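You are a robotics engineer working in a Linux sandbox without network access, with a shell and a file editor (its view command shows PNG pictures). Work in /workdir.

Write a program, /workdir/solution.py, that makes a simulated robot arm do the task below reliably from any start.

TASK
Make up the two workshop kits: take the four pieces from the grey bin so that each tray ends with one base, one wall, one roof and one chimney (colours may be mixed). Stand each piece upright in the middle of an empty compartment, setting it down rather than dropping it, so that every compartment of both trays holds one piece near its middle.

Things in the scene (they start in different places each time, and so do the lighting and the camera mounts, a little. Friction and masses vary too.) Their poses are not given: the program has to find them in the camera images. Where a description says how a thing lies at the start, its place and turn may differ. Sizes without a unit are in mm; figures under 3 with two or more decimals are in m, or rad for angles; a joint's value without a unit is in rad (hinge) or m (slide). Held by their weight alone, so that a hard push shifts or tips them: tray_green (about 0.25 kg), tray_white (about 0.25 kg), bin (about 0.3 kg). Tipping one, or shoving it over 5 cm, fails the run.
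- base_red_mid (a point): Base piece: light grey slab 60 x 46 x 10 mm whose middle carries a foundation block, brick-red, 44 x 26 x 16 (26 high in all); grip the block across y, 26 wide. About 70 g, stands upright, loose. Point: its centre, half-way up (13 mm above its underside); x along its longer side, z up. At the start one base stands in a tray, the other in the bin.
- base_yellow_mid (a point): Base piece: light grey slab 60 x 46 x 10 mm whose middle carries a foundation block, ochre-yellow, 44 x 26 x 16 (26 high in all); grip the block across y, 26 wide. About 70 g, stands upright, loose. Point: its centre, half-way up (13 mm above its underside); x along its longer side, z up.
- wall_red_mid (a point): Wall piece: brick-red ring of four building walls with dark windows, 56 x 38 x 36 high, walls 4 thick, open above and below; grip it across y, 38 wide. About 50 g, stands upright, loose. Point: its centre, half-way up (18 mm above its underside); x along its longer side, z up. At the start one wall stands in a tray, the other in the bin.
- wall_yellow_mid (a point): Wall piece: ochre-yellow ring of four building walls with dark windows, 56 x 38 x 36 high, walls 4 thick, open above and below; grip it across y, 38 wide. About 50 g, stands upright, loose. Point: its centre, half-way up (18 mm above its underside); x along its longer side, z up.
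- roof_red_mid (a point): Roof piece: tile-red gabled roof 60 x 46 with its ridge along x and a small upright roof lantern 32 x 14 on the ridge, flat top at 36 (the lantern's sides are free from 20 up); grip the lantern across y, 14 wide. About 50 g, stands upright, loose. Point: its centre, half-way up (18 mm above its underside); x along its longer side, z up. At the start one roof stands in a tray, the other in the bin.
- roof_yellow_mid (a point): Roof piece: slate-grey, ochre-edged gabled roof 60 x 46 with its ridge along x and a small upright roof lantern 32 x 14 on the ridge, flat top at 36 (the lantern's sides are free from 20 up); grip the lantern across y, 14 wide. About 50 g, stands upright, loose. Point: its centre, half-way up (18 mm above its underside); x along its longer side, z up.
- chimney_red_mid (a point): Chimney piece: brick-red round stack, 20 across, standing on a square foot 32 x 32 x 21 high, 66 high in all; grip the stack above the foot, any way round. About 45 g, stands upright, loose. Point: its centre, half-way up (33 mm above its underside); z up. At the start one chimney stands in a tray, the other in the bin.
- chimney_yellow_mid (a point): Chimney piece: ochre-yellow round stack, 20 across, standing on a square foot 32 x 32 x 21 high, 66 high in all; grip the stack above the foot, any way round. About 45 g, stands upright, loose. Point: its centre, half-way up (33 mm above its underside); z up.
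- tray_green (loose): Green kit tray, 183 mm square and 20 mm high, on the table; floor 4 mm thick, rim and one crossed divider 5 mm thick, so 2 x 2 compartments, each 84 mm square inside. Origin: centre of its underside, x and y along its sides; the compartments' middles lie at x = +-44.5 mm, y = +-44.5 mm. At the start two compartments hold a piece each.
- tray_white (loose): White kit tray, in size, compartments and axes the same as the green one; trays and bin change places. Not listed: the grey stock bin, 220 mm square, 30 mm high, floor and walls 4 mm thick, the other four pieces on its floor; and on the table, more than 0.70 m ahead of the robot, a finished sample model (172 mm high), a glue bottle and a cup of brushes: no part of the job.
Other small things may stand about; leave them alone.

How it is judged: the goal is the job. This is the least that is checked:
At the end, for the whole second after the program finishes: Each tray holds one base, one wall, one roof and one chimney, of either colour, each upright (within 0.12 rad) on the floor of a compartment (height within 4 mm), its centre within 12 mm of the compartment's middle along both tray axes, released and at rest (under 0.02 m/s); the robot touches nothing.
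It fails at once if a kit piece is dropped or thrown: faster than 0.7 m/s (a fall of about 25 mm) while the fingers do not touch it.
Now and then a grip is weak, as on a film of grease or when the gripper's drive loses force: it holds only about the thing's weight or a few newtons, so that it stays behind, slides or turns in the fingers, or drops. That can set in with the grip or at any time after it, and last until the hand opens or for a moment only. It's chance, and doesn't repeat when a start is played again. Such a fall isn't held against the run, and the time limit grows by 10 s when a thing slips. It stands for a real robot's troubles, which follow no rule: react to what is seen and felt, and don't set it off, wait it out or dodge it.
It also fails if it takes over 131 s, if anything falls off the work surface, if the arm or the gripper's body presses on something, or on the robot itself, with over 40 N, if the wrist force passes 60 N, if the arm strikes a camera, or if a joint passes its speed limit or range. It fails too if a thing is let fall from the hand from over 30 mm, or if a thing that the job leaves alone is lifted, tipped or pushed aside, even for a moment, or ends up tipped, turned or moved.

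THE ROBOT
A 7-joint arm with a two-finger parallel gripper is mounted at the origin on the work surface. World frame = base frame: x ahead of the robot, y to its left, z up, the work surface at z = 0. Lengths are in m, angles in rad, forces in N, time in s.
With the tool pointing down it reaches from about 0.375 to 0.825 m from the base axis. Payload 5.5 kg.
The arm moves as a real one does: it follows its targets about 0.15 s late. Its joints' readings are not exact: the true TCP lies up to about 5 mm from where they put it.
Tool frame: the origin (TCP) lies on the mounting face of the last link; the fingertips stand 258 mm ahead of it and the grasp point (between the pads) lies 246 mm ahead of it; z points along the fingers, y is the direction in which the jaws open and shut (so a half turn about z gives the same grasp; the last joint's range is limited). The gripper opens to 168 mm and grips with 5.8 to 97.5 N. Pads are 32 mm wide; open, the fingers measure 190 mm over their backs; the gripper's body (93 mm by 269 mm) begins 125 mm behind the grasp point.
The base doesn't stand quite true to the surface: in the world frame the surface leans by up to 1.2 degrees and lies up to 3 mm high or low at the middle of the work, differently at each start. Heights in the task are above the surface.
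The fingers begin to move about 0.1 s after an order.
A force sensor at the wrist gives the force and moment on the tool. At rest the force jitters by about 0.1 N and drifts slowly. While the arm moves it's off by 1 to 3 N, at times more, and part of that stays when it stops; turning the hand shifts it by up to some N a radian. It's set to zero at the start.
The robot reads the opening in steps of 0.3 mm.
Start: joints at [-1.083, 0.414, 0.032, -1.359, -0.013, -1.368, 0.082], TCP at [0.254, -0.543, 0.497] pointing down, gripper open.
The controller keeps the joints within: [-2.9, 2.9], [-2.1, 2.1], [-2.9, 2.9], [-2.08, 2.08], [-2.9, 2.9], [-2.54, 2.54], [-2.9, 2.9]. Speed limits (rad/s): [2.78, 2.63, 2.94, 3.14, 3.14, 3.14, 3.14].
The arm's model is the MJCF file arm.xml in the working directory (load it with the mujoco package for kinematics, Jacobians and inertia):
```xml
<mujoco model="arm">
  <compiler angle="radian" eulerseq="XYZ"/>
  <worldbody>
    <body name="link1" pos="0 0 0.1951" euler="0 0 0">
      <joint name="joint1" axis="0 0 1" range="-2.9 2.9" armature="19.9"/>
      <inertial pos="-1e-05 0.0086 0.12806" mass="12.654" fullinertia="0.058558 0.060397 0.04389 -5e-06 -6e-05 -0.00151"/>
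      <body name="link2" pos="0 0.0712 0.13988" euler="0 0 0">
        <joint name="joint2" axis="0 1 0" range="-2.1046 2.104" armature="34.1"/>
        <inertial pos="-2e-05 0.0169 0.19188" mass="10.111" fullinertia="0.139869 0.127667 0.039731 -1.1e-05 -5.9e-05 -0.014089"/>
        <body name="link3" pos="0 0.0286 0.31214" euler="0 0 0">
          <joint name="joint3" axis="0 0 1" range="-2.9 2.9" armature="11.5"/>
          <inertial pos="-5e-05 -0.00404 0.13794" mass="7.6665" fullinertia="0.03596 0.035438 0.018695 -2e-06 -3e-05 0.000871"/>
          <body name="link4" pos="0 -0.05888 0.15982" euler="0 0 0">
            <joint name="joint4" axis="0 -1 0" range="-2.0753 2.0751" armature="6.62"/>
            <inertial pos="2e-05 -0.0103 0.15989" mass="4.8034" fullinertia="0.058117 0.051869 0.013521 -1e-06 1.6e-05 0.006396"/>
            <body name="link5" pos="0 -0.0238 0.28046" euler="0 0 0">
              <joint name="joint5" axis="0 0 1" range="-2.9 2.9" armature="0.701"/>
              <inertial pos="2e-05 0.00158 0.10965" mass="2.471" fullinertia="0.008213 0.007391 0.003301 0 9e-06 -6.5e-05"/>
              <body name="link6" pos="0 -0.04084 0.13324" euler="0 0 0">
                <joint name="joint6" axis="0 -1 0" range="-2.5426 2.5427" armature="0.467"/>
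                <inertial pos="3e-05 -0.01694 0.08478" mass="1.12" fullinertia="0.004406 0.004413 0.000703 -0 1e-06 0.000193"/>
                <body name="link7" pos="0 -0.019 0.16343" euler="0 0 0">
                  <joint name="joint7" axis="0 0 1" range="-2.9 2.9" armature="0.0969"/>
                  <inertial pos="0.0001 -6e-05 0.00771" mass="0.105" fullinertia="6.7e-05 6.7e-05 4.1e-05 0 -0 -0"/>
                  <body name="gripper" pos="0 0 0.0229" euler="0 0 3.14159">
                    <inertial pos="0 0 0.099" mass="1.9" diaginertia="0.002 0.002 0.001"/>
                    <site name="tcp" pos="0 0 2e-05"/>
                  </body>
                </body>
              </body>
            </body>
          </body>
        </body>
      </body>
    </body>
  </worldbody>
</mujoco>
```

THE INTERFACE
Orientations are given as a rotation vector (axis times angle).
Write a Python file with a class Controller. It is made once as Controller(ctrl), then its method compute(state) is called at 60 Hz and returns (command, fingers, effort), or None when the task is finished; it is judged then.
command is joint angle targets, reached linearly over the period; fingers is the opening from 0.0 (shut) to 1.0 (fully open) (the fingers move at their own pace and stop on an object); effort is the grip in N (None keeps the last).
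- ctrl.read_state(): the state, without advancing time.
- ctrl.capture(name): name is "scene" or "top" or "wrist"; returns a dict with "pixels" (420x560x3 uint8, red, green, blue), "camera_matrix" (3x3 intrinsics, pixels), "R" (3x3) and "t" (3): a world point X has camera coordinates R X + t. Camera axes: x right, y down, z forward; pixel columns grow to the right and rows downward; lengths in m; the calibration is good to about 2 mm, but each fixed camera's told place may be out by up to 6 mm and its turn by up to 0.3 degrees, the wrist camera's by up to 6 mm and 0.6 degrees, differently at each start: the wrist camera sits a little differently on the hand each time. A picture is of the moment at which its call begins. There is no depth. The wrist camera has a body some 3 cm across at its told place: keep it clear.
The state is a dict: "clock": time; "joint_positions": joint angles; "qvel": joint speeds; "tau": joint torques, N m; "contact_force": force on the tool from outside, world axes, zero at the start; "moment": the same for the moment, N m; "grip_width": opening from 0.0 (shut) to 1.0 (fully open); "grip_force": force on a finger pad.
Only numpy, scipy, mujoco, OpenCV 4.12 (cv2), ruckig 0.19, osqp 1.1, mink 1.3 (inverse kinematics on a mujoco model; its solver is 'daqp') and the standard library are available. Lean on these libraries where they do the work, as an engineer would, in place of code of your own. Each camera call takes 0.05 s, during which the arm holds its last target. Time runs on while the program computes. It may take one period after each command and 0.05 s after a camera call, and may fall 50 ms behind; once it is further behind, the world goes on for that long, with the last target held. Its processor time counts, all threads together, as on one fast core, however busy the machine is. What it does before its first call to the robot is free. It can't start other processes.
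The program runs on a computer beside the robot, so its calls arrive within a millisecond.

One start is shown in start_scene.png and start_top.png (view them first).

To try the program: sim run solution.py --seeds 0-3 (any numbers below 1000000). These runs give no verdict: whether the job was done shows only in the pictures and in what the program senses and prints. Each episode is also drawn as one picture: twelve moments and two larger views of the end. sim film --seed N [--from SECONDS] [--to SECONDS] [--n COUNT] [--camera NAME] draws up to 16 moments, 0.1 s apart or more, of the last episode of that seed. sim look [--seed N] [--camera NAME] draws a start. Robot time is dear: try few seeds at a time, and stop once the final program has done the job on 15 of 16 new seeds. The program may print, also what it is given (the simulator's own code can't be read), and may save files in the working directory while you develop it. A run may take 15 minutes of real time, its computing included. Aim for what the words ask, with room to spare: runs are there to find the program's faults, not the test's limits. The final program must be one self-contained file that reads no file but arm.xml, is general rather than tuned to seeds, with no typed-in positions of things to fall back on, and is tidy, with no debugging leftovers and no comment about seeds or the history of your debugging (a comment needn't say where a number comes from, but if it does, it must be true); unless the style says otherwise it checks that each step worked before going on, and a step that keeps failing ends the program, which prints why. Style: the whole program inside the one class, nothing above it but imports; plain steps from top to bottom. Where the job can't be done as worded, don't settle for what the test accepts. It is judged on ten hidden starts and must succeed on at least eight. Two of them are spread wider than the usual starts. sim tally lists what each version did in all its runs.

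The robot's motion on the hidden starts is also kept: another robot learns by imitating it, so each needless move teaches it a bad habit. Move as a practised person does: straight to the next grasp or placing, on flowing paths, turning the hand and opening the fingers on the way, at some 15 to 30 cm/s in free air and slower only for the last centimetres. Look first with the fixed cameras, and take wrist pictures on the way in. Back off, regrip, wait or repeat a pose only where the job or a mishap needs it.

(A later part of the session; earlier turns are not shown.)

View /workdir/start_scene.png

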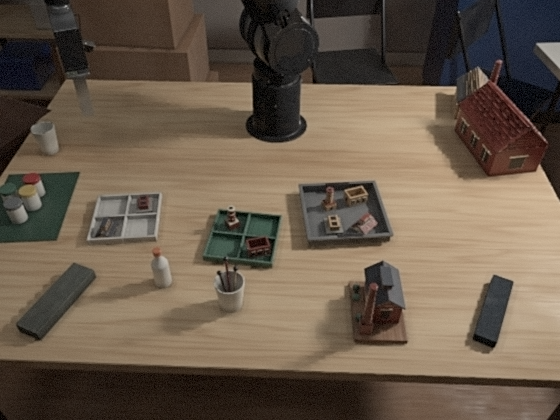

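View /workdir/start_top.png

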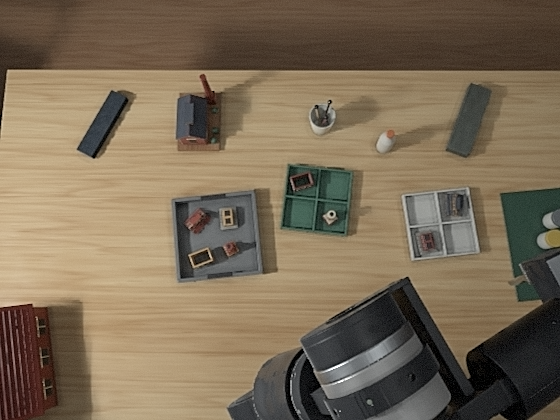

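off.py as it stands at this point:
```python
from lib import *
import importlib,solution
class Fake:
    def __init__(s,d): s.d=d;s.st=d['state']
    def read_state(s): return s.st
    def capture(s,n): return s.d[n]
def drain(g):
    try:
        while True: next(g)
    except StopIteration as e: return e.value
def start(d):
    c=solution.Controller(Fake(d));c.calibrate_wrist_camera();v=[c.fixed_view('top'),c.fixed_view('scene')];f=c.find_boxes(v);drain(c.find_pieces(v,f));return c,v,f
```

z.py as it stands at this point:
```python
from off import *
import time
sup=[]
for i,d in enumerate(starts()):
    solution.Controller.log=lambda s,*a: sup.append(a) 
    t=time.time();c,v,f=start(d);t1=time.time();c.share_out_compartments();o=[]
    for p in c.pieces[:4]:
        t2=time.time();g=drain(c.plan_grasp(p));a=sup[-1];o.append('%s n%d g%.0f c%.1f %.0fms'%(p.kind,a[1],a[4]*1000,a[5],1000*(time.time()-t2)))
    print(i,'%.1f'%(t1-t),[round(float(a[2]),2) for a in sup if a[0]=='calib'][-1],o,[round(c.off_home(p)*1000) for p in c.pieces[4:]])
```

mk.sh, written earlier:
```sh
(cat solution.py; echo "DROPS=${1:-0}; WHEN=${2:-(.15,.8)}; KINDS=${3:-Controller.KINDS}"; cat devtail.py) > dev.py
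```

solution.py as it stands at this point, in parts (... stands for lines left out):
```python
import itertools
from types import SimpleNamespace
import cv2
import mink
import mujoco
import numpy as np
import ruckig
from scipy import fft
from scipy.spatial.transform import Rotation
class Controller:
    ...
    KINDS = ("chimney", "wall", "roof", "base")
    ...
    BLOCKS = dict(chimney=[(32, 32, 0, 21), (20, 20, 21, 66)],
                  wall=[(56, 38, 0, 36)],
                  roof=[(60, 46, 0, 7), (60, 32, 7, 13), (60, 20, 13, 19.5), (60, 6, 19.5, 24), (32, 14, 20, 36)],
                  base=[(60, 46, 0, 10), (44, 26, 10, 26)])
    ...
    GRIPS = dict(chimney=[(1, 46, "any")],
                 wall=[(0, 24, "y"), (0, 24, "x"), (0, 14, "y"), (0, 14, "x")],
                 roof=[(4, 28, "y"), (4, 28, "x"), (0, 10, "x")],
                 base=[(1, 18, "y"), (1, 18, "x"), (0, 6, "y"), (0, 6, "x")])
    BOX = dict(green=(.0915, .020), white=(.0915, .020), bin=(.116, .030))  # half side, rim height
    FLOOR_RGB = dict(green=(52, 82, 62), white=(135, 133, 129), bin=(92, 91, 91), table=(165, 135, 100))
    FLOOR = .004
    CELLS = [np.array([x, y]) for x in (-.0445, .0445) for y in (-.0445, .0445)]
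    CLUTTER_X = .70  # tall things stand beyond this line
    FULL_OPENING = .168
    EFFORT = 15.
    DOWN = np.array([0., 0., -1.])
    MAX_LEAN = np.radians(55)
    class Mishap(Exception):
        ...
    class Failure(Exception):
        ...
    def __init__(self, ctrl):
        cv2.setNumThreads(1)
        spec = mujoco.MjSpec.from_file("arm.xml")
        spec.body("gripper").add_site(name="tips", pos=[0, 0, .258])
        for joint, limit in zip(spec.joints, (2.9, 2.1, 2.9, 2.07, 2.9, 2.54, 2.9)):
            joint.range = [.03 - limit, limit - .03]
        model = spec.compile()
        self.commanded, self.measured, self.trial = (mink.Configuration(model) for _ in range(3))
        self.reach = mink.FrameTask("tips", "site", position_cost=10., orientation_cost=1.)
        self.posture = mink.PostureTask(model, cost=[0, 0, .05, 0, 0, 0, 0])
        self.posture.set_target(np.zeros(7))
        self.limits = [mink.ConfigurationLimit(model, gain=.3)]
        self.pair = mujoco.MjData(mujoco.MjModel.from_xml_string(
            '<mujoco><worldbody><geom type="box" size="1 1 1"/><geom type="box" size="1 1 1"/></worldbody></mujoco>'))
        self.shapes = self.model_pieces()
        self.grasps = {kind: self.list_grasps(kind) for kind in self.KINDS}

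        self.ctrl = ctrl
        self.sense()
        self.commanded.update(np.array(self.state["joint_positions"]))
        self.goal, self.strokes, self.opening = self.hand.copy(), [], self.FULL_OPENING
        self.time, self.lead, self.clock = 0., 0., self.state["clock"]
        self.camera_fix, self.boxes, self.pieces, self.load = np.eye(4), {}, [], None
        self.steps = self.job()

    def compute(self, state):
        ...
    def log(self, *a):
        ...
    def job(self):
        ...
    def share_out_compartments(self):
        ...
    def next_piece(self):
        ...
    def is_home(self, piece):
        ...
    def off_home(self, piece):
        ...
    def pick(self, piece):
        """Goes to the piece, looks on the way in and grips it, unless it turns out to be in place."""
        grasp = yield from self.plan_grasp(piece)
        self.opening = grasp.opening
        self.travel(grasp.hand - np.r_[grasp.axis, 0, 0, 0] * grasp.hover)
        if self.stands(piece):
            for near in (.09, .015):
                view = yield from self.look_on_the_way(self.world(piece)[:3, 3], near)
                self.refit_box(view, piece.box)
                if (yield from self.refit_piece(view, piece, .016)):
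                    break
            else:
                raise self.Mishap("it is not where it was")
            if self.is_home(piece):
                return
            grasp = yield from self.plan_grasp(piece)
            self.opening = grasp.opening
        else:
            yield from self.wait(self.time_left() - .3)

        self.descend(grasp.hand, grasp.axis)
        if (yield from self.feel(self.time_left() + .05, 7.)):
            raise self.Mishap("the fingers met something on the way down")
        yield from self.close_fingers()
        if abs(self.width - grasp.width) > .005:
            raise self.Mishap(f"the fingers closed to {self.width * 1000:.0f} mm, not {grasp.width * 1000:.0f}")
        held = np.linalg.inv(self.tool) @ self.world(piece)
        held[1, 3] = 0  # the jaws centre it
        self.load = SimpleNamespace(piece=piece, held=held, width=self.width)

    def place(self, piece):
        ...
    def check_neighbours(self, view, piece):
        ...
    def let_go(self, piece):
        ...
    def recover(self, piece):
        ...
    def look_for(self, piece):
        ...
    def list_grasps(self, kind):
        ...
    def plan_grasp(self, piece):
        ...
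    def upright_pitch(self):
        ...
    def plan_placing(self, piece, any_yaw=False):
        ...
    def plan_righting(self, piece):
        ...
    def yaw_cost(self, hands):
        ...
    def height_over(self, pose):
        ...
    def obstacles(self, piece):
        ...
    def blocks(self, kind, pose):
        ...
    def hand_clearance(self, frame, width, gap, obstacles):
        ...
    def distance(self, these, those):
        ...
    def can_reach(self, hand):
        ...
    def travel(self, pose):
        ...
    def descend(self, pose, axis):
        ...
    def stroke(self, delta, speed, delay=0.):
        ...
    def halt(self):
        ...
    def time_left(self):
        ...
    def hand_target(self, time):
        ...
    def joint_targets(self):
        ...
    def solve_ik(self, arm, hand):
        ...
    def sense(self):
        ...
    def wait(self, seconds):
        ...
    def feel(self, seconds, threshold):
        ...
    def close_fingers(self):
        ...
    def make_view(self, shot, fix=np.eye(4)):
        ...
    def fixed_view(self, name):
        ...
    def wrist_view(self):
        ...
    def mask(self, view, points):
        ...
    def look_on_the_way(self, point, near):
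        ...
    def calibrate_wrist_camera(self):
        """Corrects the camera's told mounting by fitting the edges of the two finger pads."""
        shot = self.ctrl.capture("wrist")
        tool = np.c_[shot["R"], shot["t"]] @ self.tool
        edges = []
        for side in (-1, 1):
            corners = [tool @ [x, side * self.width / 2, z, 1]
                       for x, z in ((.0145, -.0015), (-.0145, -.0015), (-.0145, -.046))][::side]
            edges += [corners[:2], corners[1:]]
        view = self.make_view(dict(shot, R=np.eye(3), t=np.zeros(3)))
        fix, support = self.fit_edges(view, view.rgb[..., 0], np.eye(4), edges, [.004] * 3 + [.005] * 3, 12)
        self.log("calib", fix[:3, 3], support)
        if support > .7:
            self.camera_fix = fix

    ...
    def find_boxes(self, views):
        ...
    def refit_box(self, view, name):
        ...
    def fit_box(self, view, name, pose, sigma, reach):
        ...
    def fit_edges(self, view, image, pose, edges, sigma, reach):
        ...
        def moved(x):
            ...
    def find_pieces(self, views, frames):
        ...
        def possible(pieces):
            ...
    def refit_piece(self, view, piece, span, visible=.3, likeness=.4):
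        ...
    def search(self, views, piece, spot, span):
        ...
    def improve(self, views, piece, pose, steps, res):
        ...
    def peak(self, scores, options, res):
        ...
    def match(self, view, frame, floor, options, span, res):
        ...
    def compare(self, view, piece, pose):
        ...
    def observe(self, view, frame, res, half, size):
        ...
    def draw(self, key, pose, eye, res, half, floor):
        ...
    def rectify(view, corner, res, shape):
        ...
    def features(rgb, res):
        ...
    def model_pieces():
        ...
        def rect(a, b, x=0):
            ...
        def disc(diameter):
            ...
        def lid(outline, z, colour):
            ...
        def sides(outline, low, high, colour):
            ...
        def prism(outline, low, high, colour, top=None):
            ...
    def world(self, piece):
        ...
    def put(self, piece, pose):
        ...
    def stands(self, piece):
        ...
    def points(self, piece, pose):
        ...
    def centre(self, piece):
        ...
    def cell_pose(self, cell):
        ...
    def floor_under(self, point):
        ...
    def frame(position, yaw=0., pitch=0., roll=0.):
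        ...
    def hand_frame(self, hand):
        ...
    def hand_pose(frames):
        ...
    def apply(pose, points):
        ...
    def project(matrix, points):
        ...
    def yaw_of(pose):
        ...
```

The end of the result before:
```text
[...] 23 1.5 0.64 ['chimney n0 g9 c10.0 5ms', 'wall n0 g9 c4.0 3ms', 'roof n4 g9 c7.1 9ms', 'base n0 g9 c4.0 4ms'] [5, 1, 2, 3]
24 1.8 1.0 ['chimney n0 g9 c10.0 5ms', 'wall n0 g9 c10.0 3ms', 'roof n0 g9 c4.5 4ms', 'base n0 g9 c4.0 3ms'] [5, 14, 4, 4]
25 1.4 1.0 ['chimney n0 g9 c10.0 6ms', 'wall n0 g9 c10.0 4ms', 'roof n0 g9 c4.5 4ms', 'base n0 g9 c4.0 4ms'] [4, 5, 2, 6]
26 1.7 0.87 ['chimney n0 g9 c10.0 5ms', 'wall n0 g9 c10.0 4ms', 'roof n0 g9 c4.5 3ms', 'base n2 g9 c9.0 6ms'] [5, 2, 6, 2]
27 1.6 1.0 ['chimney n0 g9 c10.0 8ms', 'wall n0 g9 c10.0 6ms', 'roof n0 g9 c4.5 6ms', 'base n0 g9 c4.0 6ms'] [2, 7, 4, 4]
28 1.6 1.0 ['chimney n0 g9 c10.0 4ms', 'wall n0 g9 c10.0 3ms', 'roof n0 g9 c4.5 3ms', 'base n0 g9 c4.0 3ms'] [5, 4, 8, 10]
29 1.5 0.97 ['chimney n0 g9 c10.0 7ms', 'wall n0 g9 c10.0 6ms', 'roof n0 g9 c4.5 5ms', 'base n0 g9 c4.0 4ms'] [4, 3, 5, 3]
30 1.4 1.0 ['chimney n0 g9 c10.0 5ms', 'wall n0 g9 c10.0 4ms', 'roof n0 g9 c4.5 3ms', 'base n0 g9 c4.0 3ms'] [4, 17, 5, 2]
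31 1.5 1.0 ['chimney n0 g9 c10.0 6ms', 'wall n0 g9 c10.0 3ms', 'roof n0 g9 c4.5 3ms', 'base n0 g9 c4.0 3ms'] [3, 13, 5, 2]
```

```bash
cd /workdir; python - <<'E'
s=open('solution.py').read()
s=s.replace('''        if support > .7:
            self.camera_fix = fix
''','''        if support > self.pad_support:
            self.camera_fix, self.pad_support = fix, support
''')
s=s.replace('''        self.camera_fix, self.boxes, self.pieces, self.load = np.eye(4), {}, [], None
''','''        self.camera_fix, self.pad_support = np.eye(4), .5
        self.boxes, self.pieces, self.load = {}, [], None
''')
s=s.replace('''        self.opening = grasp.opening
        self.travel(grasp.hand - np.r_[grasp.axis, 0, 0, 0] * grasp.hover)
''','''        self.travel(grasp.hand - np.r_[grasp.axis, 0, 0, 0] * grasp.hover)
        while self.pad_support < .85 and self.opening == self.FULL_OPENING and self.time_left() > 1.5:
            yield from self.wait(.5)  # the pads had a dark background; try against another
            self.calibrate_wrist_camera()
        self.opening = grasp.opening
''')
open('solution.py','w').write(s)
E
mkdir -p old; mv data/run_* old/; sh mk.sh 2; sim run dev.py --seeds 2-5; for f in data/run_*.txt; do echo $f; done; grep -v INJECT $(ls data/run_*.txt | head -1)
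```

```text
seed 2: ran (13.5 s)
  peaks (forces smoothed over 0.04 s; joint_speed as a share of its limit): {'wrist_N': 2.7, 'joint_speed': 0.22}
  printed:
    5.8 s, yellow chimney: it slipped out of the fingers
    Giving up: the yellow chimney lies where the fingers can't get round it
    tag 725156
seed 3: ran (31.92 s, 0.07 s of it while the program computed)
  peaks (forces smoothed over 0.04 s; joint_speed as a share of its limit): {'wrist_N': 3.08, 'joint_speed': 0.55}
  printed:
    6.9 s, red chimney: it slipped out of the fingers
    Giving up: there is no room to stand the chimney up
    tag 700007
seed 4: ran (27.72 s, 0.31 s of it while the program computed)
  peaks (forces smoothed over 0.04 s; joint_speed as a share of its limit): {'wrist_N': 18.78, 'joint_speed': 0.45}
  printed:
    13.4 s, yellow wall: it slipped out of the fingers
    Giving up: there is no room to stand the wall up
    tag 132424
seed 5: ran (28.13 s, 0.05 s of it while the program computed)
  peaks (forces smoothed over 0.04 s; joint_speed as a share of its limit): {'wrist_N': 3.2, 'joint_speed': 0.51}
  printed:
    5.2 s, yellow chimney: it slipped out of the fingers
    Giving up: there is no room to stand the chimney up
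    tag 089230
seed 2 drawn, picture: /workdir/pics/film_42_2.png
seed 3 drawn, picture: /workdir/pics/film_42_3.png
seed 4 drawn, picture: /workdir/pics/film_42_4.png
seed 5 drawn, picture: /workdir/pics/film_42_5.png
4 run
data/run_089230.txt
data/run_132424.txt
data/run_700007.txt
data/run_725156.txt
0.00 calib [ 0.0019 -0.0056  0.0014] 1.00
0.00 box green 1.49 [(0.9098061), (0.75600195)] [ 0.5948  0.0462 -0.    ]
0.00 box white 1.49 [(0.764697), (0.45984268)] [0.5622 0.3535 0.0001]
0.00 box bin 1.28 [(0.7552684), (0.47595397)] [ 0.5109 -0.2872 -0.0001]
1.00 grasp 0 1 0.02 0.01 10.00 [ 0.5567 -0.2597  0.0459 -1.1328  0.      0.    ]
2.73 refit bin [ 0.0026  0.0021 -0.0045] [ 0.5135 -0.2852 -0.0046] [-0.0918 -0.1067] 0.63
2.73 piece chimney yellow bin [ 0.0341 -1.9909] [42.5341 30.5091] fit 0.82 seen 0.84
2.73 grasp 0 1 0.02 0.01 10.00 [ 0.5592 -0.2596  0.0415 -1.1328  0.      0.    ]
5.25 MISHAP chimney
5.98 refit bin [-0.0018  0.0002 -0.0015] [ 0.5117 -0.285  -0.0061] [ 0.0388 -0.4145] 0.76
5.98 piece chimney yellow bin [ 29.8225 -20.2638] [67.9782 81.4782] fit 0.44 seen 1.00
8.00 refit green [-0.0009  0.0024  0.0009] [0.5939 0.0486 0.0008] [-0.0495 -0.129 ] 0.39
8.00 refit green [ 0.0002  0.004  -0.0006] [0.5941 0.0526 0.0002] [-0.0315 -0.1091] 0.44
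8.00 refit bin [ 0.     -0.0011  0.    ] [ 0.5118 -0.2861 -0.006 ] [-0.0158 -0.533 ] 0.54
8.00 refit bin [-0.0003  0.0007  0.0012] [ 0.5114 -0.2854 -0.0048] [-0.0219 -0.5703] 0.47
10.93 search chimney yellow [((0.57), 67), ((0.56), 72), ((0.51), 71), ((0.53), 60)] [ 0.5789 -0.2151  0.0111] [0.8688 0.3076 0.388 ]
11.02 grasp 59 1 0.02 0.01 0.99 [ 0.619  -0.201   0.0299  0.3866  0.1232  0.0856]
11.10 grasp 106 1 0.02 0.01 5.99 [ 0.6198 -0.2011  0.0349  0.3866  0.1232  0.0856]
```

```bash
cd /workdir; for t in 132424 700007 725156; do grep -v "INJECT\|box\|refit" data/run_$t.txt; done; cat > ss.py <<'E'
from off import *
import sys,time
from types import SimpleNamespace as NS
from multiprocessing import Pool
D0=starts()[0]
def load(s):
    c=solution.Controller(Fake(D0));c.boxes=s['boxes'];c.pieces=s['pieces']
    vs=[]
    for v in s['views']:
        rgb=v['pix'].astype(np.float32);vs.append(NS(rgb=rgb,smooth=cv2.GaussianBlur(rgb,(0,0),.5),free=v['free'].astype(np.float32),P=v['P'],eye=v['eye']))
    return c,vs
def overlay(c,v,piece,pose,ctr,k=3):
    u=c.project(v.P,ctr);x0,y0=int(u[0])-60,int(u[1])-60
    im=cv2.resize(cv2.getRectSubPix(np.clip(v.rgb*1.25*(.7+.3*v.free[...,None]),0,255).astype(np.uint8),(121,121),(x0+60,y0+60)),None,fx=k,fy=k,interpolation=2)
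    if pose is not None:
        sh=c.shapes[piece.kind,piece.colour];P=c.apply(pose,sh.points);n=sh.normals@pose[:3,:3].T;uv=((c.project(v.P,P)-[x0,y0]+.5)*k).astype(np.int32)
        for j in np.flatnonzero(((v.eye[:3]-P[sh.starts[:-1]])*n).sum(1)>0):
            for q in uv[sh.starts[j]:sh.starts[j+1]]:cv2.circle(im,q.tolist(),1,(0,255,255),-1)
        a=((c.project(v.P,c.apply(pose,np.array([[0,0,0],[0,0,.05]])))-[x0,y0]+.5)*k).astype(int).tolist();cv2.arrowedLine(im,a[0],a[1],(255,0,255),1)
    return im
def one(a):
    tag,s=a;c,vs=load(s);pose=s.get('result');txt=''
    if REDO:
        t=time.time();ok=drain(c.search(vs,s['piece'],s['spot'],s['span']));pose=c.world(s['piece']) if ok else None
        txt=' '.join('%.2f@%d'%(f,np.degrees(np.arccos(p[2,2]))) for f,p in sorted(c.found,key=lambda f:-f[0]))+' %.1fs'%(time.time()-t);_,vs=load(s)
    ctr=s['spot'] if pose is None else c.apply(pose,np.array([0,0,.02]))
    im=np.hstack([overlay(c,v,s['piece'],pose,ctr) for v in vs[:2]]);cv2.putText(im,'%s %.0f %s %s'%(tag,s['t'],s['piece'].kind,txt),(3,15),0,.5,(255,255,0));return im
REDO=len(sys.argv)>1 and sys.argv[1]=='redo'
if __name__=='__main__':
    A=[(f[-10:-4],s) for f in ([f'data/run_{t}.pkl' for t in sys.argv[2:]] or sorted(glob.glob('data/run_*.pkl'))) for s in pickle.load(open(f,'rb'))['searches']]
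    with Pool(4) as p: ims=p.map(one,A)
    for i in range(0,len(ims),15): tile(ims[i:i+15],3,'m%d.png'%(i//15))
    print(len(ims))
E
python ss.py
```

View /workdir/m0.png

```text
0.00 calib [ 0.001  -0.0033  0.0041] 1.00
1.01 grasp 0 1 0.02 0.01 10.00 [ 0.5881 -0.092   0.046  -1.1329  0.      0.    ]
3.34 piece chimney yellow bin [ 0.366 -1.366] [-44.634 -31.366] fit 0.78 seen 0.59
3.34 grasp 0 1 0.02 0.01 10.00 [ 0.5917 -0.0893  0.0477 -1.1329  0.      0.    ]
7.71 touch True -0.00
7.92 piece base yellow green [0. 0.] [-40.  -47.5] fit 0.78 seen 1.00
8.38 piece chimney yellow green [0. 0.] [44.8143 44.7084] fit 0.77 seen 0.86
8.38 grasp 0 0 0.04 0.01 10.00 [ 0.6911 -0.1092  0.0257 -0.0131  0.0006 -0.0009]
9.97 piece wall yellow bin [-3.  0.] [ 52. -50.] fit 0.79 seen 1.00
9.97 grasp 0 0 0.04 0.01 10.00 [ 0.6886 -0.1088  0.0258 -0.0093  0.0034 -0.0009]
13.41 MISHAP wall
14.18 piece wall yellow white [ -6.018  -30.9965] [-42.1624 -51.1527] fit 0.34 seen 1.00
16.24 piece chimney red white [1.     1.7321] [ 46.     -48.2679] fit 0.75 seen 1.00
16.31 piece roof yellow white [ 1.3968 -0.2212] [-43.6032  44.7788] fit 0.53 seen 1.00
21.32 search wall yellow [((0.69), 88), ((0.59), 97), ((0.65), 95), ((0.46), 7)] [ 0.4663 -0.4124  0.0275] [-0.1318 -0.9906  0.0354]
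21.74 grasp 56 0 0.06 0.01 0.00 [ 0.4624 -0.4363  0.0244  1.4386  0.0354  0.1742]
21.74 grasp 57 0 0.06 0.01 1.73 [ 0.4637 -0.4264  0.0241  1.4386  0.0354  0.1742]
21.76 grasp 61 0 0.06 0.01 4.06 [ 0.4637 -0.4264  0.0241  1.4386  0.0354  0.1742]
0.00 calib [ 0.0006 -0.0008 -0.0024] 1.00
1.02 grasp 0 1 0.02 0.01 10.00 [ 0.4015  0.3259  0.0461 -1.1329  0.      0.    ]
4.58 piece chimney red bin [ 0.866 -0.5  ] [-61.634 -50.5  ] fit 0.76 seen 0.83
4.58 grasp 0 1 0.02 0.01 10.00 [ 0.3994  0.33    0.0453 -1.1329  0.      0.    ]
6.92 MISHAP chimney
7.67 piece chimney red bin [-21.3504  29.8791] [ -27.1464 -132.8544] fit 0.09 seen 0.96
12.71 search chimney red [((0.5), 98), ((0.44), 67), ((0.44), 104), ((0.42), 133)] [0.4261 0.2013 0.0113] [-0.4601 -0.8768 -0.1396]
12.99 grasp 94 1 0.02 0.01 -0.83 [ 0.4048  0.1617  0.0009 -2.054   0.1401 -0.115 ]
13.03 grasp 112 1 0.02 0.01 -0.31 [ 0.4043  0.1607  0.0009 -2.0241 -0.12   -0.1147]
13.03 grasp 117 1 0.02 0.01 4.10 [ 0.405   0.1608  0.0058 -2.054   0.1401 -0.115 ]
0.00 calib [0.0016 0.0026 0.0019] 1.00
0.95 grasp 0 1 0.02 0.01 10.00 [ 0.5508  0.0938  0.0461 -1.1329  0.      0.    ]
3.82 piece chimney yellow bin [ 0.5   -0.866] [-44.5    51.634] fit 0.80 seen 0.82
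3.82 grasp 0 1 0.02 0.01 10.00 [ 0.5406  0.0936  0.0466 -1.1329  0.      0.    ]
5.85 MISHAP chimney
6.58 piece chimney yellow bin [-23.0916 -14.5663] [-75.1733  57.5883] fit 0.12 seen 1.00
8.48 piece base yellow bin [ 1. -1.] [46. 39.] fit 0.82 seen 1.00
11.37 search chimney yellow [((0.72), 94), ((0.71), 94), ((0.68), 100), ((0.61), 69)] [0.5064 0.0764 0.0199] [-0.4401 -0.8949 -0.0742]
4
```

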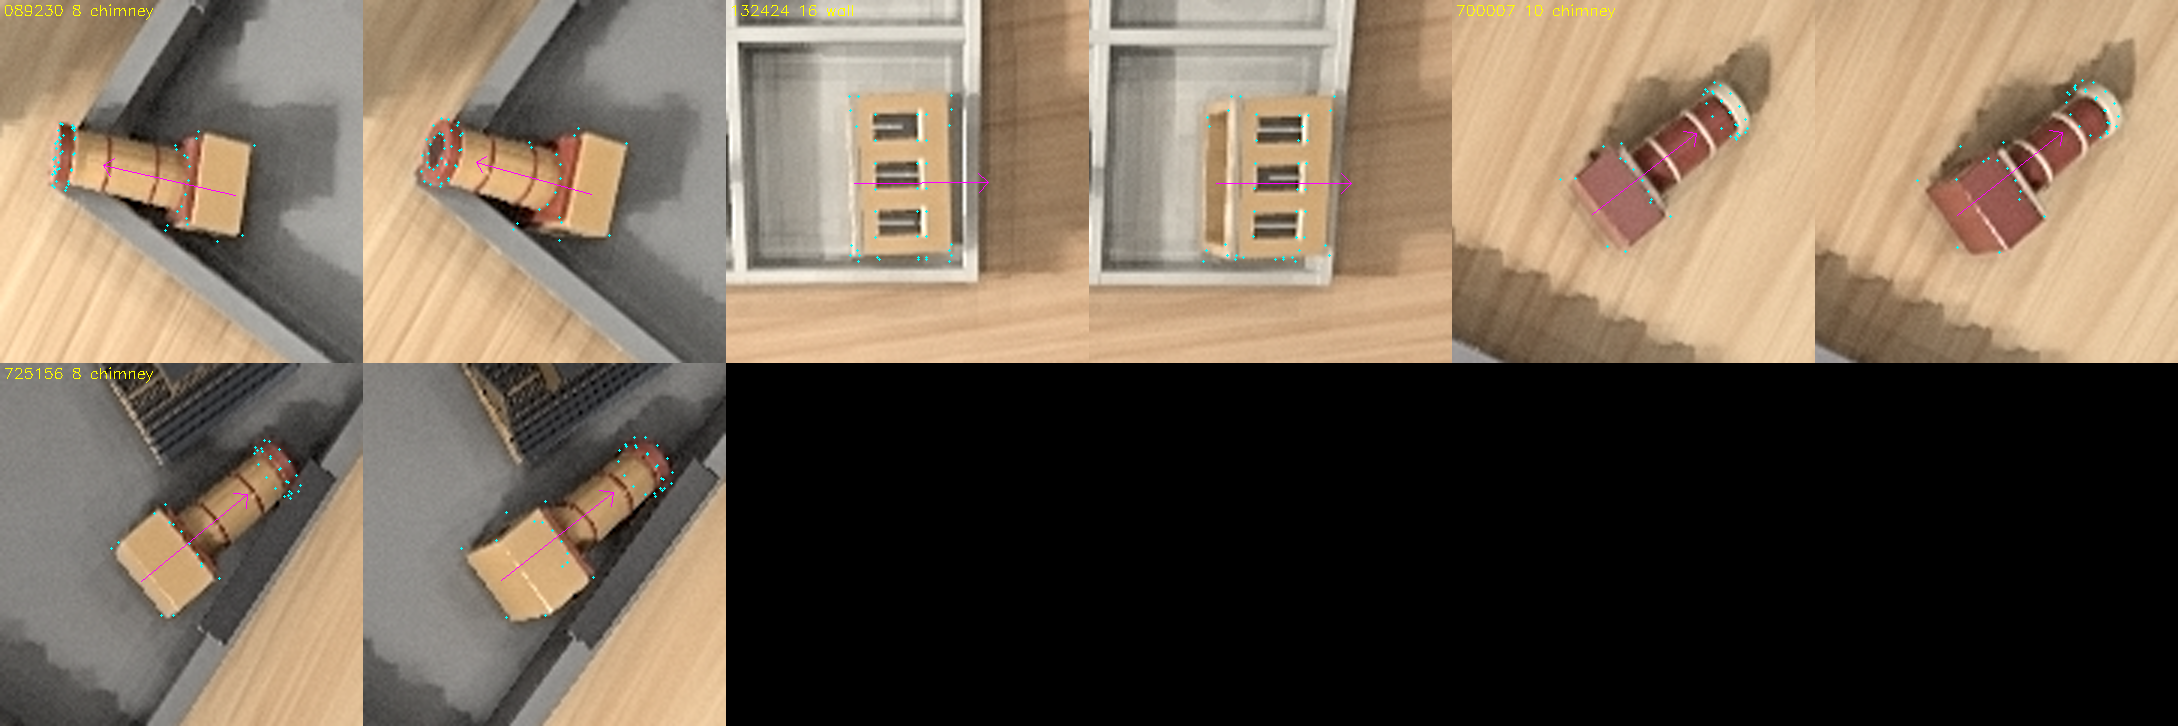

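```bash
cd /workdir; cat > z.py <<'E'
import sys;sys.argv=['x']
from ss import *
for tag in('089230','132424','700007'):
    r=pickle.load(open(f'data/run_{tag}.pkl','rb'));s=r['searches'][0];c,vs=load(s);p=[q for q in c.pieces if q is s['piece']][0];c.put(p,s['result'])
    st=[x for x in r['rec'] if x[0]['clock']>s['t']][0];c.commanded.update(st[4]);c.goal=st[2].copy()
    print(tag,c.goal)
    o=c.can_reach
    def cr(h):
        ok=yield from o(h);print('  reach',h,ok,c.reach.compute_error(c.trial),c.trial.q);return ok
    c.can_reach=cr
    g=drain(c.plan_grasp(p));held=np.linalg.inv(c.hand_frame(g.hand))@c.world(p);c.load=NS(piece=p,held=held,width=g.width);c.width=g.width;print(np.degrees(c.upright_pitch()))
    hc=c.hand_clearance;L=[]
    def h(*a): L.append(hc(*a));return L[-1]
    c.hand_clearance=h;c.can_reach=o
    try: print(drain(c.plan_righting(p)))
    except Exception as e: print(e)
    print(len(L),np.sort(L)[-10:])
E
python z.py
```

```text
089230 [ 0.5704 -0.0854  0.17   -1.0451  0.      0.    ]
-60.00000000000001
[ 0.5752 -0.2504  0.0505 -1.4603 -0.9599  0.    ]
14 [-0.0388 -0.0388 -0.0388 -0.0347 -0.0339 -0.0328 -0.0181 -0.015   0.003   0.01  ]
132424 [ 0.4105 -0.3203  0.17   -0.1285  0.      0.    ]
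  reach [ 0.4645 -0.4268  0.0289  1.3407 -0.4797  0.1966] True [-0.     -0.      0.      0.0005  0.0007 -0.    ] [-0.993   1.0366  0.3409 -0.8632  0.0077 -1.6926 -2.1405]
  reach [ 0.4649 -0.4292  0.0333 -1.8009  0.4797 -0.1966] True [ 0. -0. -0. -0. -0. -0.] [-0.8684  1.1016  0.0303 -0.7418  0.2349 -1.7432  0.892 ]
-59.999999999999986
[ 0.6335 -0.0941  0.025  -0.9387 -0.9599  0.    ]
16 [-0.0594 -0.04   -0.0347 -0.0064  0.0064  0.0099  0.01    0.01    0.01    0.01  ]
700007 [ 0.4737  0.32    0.17   -1.1329  0.      0.    ]
  reach [ 0.4025  0.158   0.0095 -1.9615  0.6569  0.184 ] False [ 0.0011  0.0054 -0.0003  0.2354 -0.0483 -0.001 ] [ 0.5672  1.2887 -1.2794 -2.03    1.7038 -1.7413  0.5252]
  reach [ 0.4025  0.158   0.0095 -1.9615  0.6569  0.184 ] False [ 0.0011  0.0054 -0.0003  0.2354 -0.0483 -0.001 ] [ 0.5672  1.2887 -1.2794 -2.03    1.7038 -1.7413  0.5252]
  reach [ 0.4037  0.1574  0.0095  1.015  -0.6595  0.1442] False [-0.0013 -0.0036  0.0009 -0.0458  0.0199  0.0036] [ 0.3379  0.87   -0.8302 -2.0317  1.4186 -1.3005 -2.4662]
  reach [ 0.4025  0.158   0.0095  1.1801 -0.6569 -0.184 ] False [-0.0069 -0.0112  0.0008 -0.2059  0.1168 -0.0064] [ 0.6476  1.0786 -1.1766 -2.0307  1.5977 -1.4628 -2.4786]
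  reach [ 0.4037  0.1574  0.0095  1.015  -0.6595  0.1442] False [-0.0013 -0.0036  0.0009 -0.0458  0.0199  0.0036] [ 0.3379  0.87   -0.8302 -2.0317  1.4186 -1.3005 -2.4662]
  reach [ 0.4037  0.1574  0.0095 -2.1266  0.6595 -0.1442] False [ 0.0004  0.0015  0.0002  0.046  -0.0129  0.0008] [ 0.3971  0.9878 -0.9555 -2.0241  1.5015 -1.4362  0.6322]
  reach [ 0.4025  0.158   0.0095  1.1801 -0.6569 -0.184 ] False [-0.0069 -0.0112  0.0008 -0.2059  0.1168 -0.0064] [ 0.6476  1.0786 -1.1766 -2.0307  1.5977 -1.4628 -2.4786]
  reach [ 0.4037  0.1574  0.0095 -2.1266  0.6595 -0.1442] False [ 0.0004  0.0015  0.0002  0.046  -0.0129  0.0008] [ 0.3971  0.9878 -0.9555 -2.0241  1.5015 -1.4362  0.6322]
-89.99999999999999
[ 0.3911  0.3317  0.0509  2.2471 -0.9599  0.    ]
1 [0.01]
```

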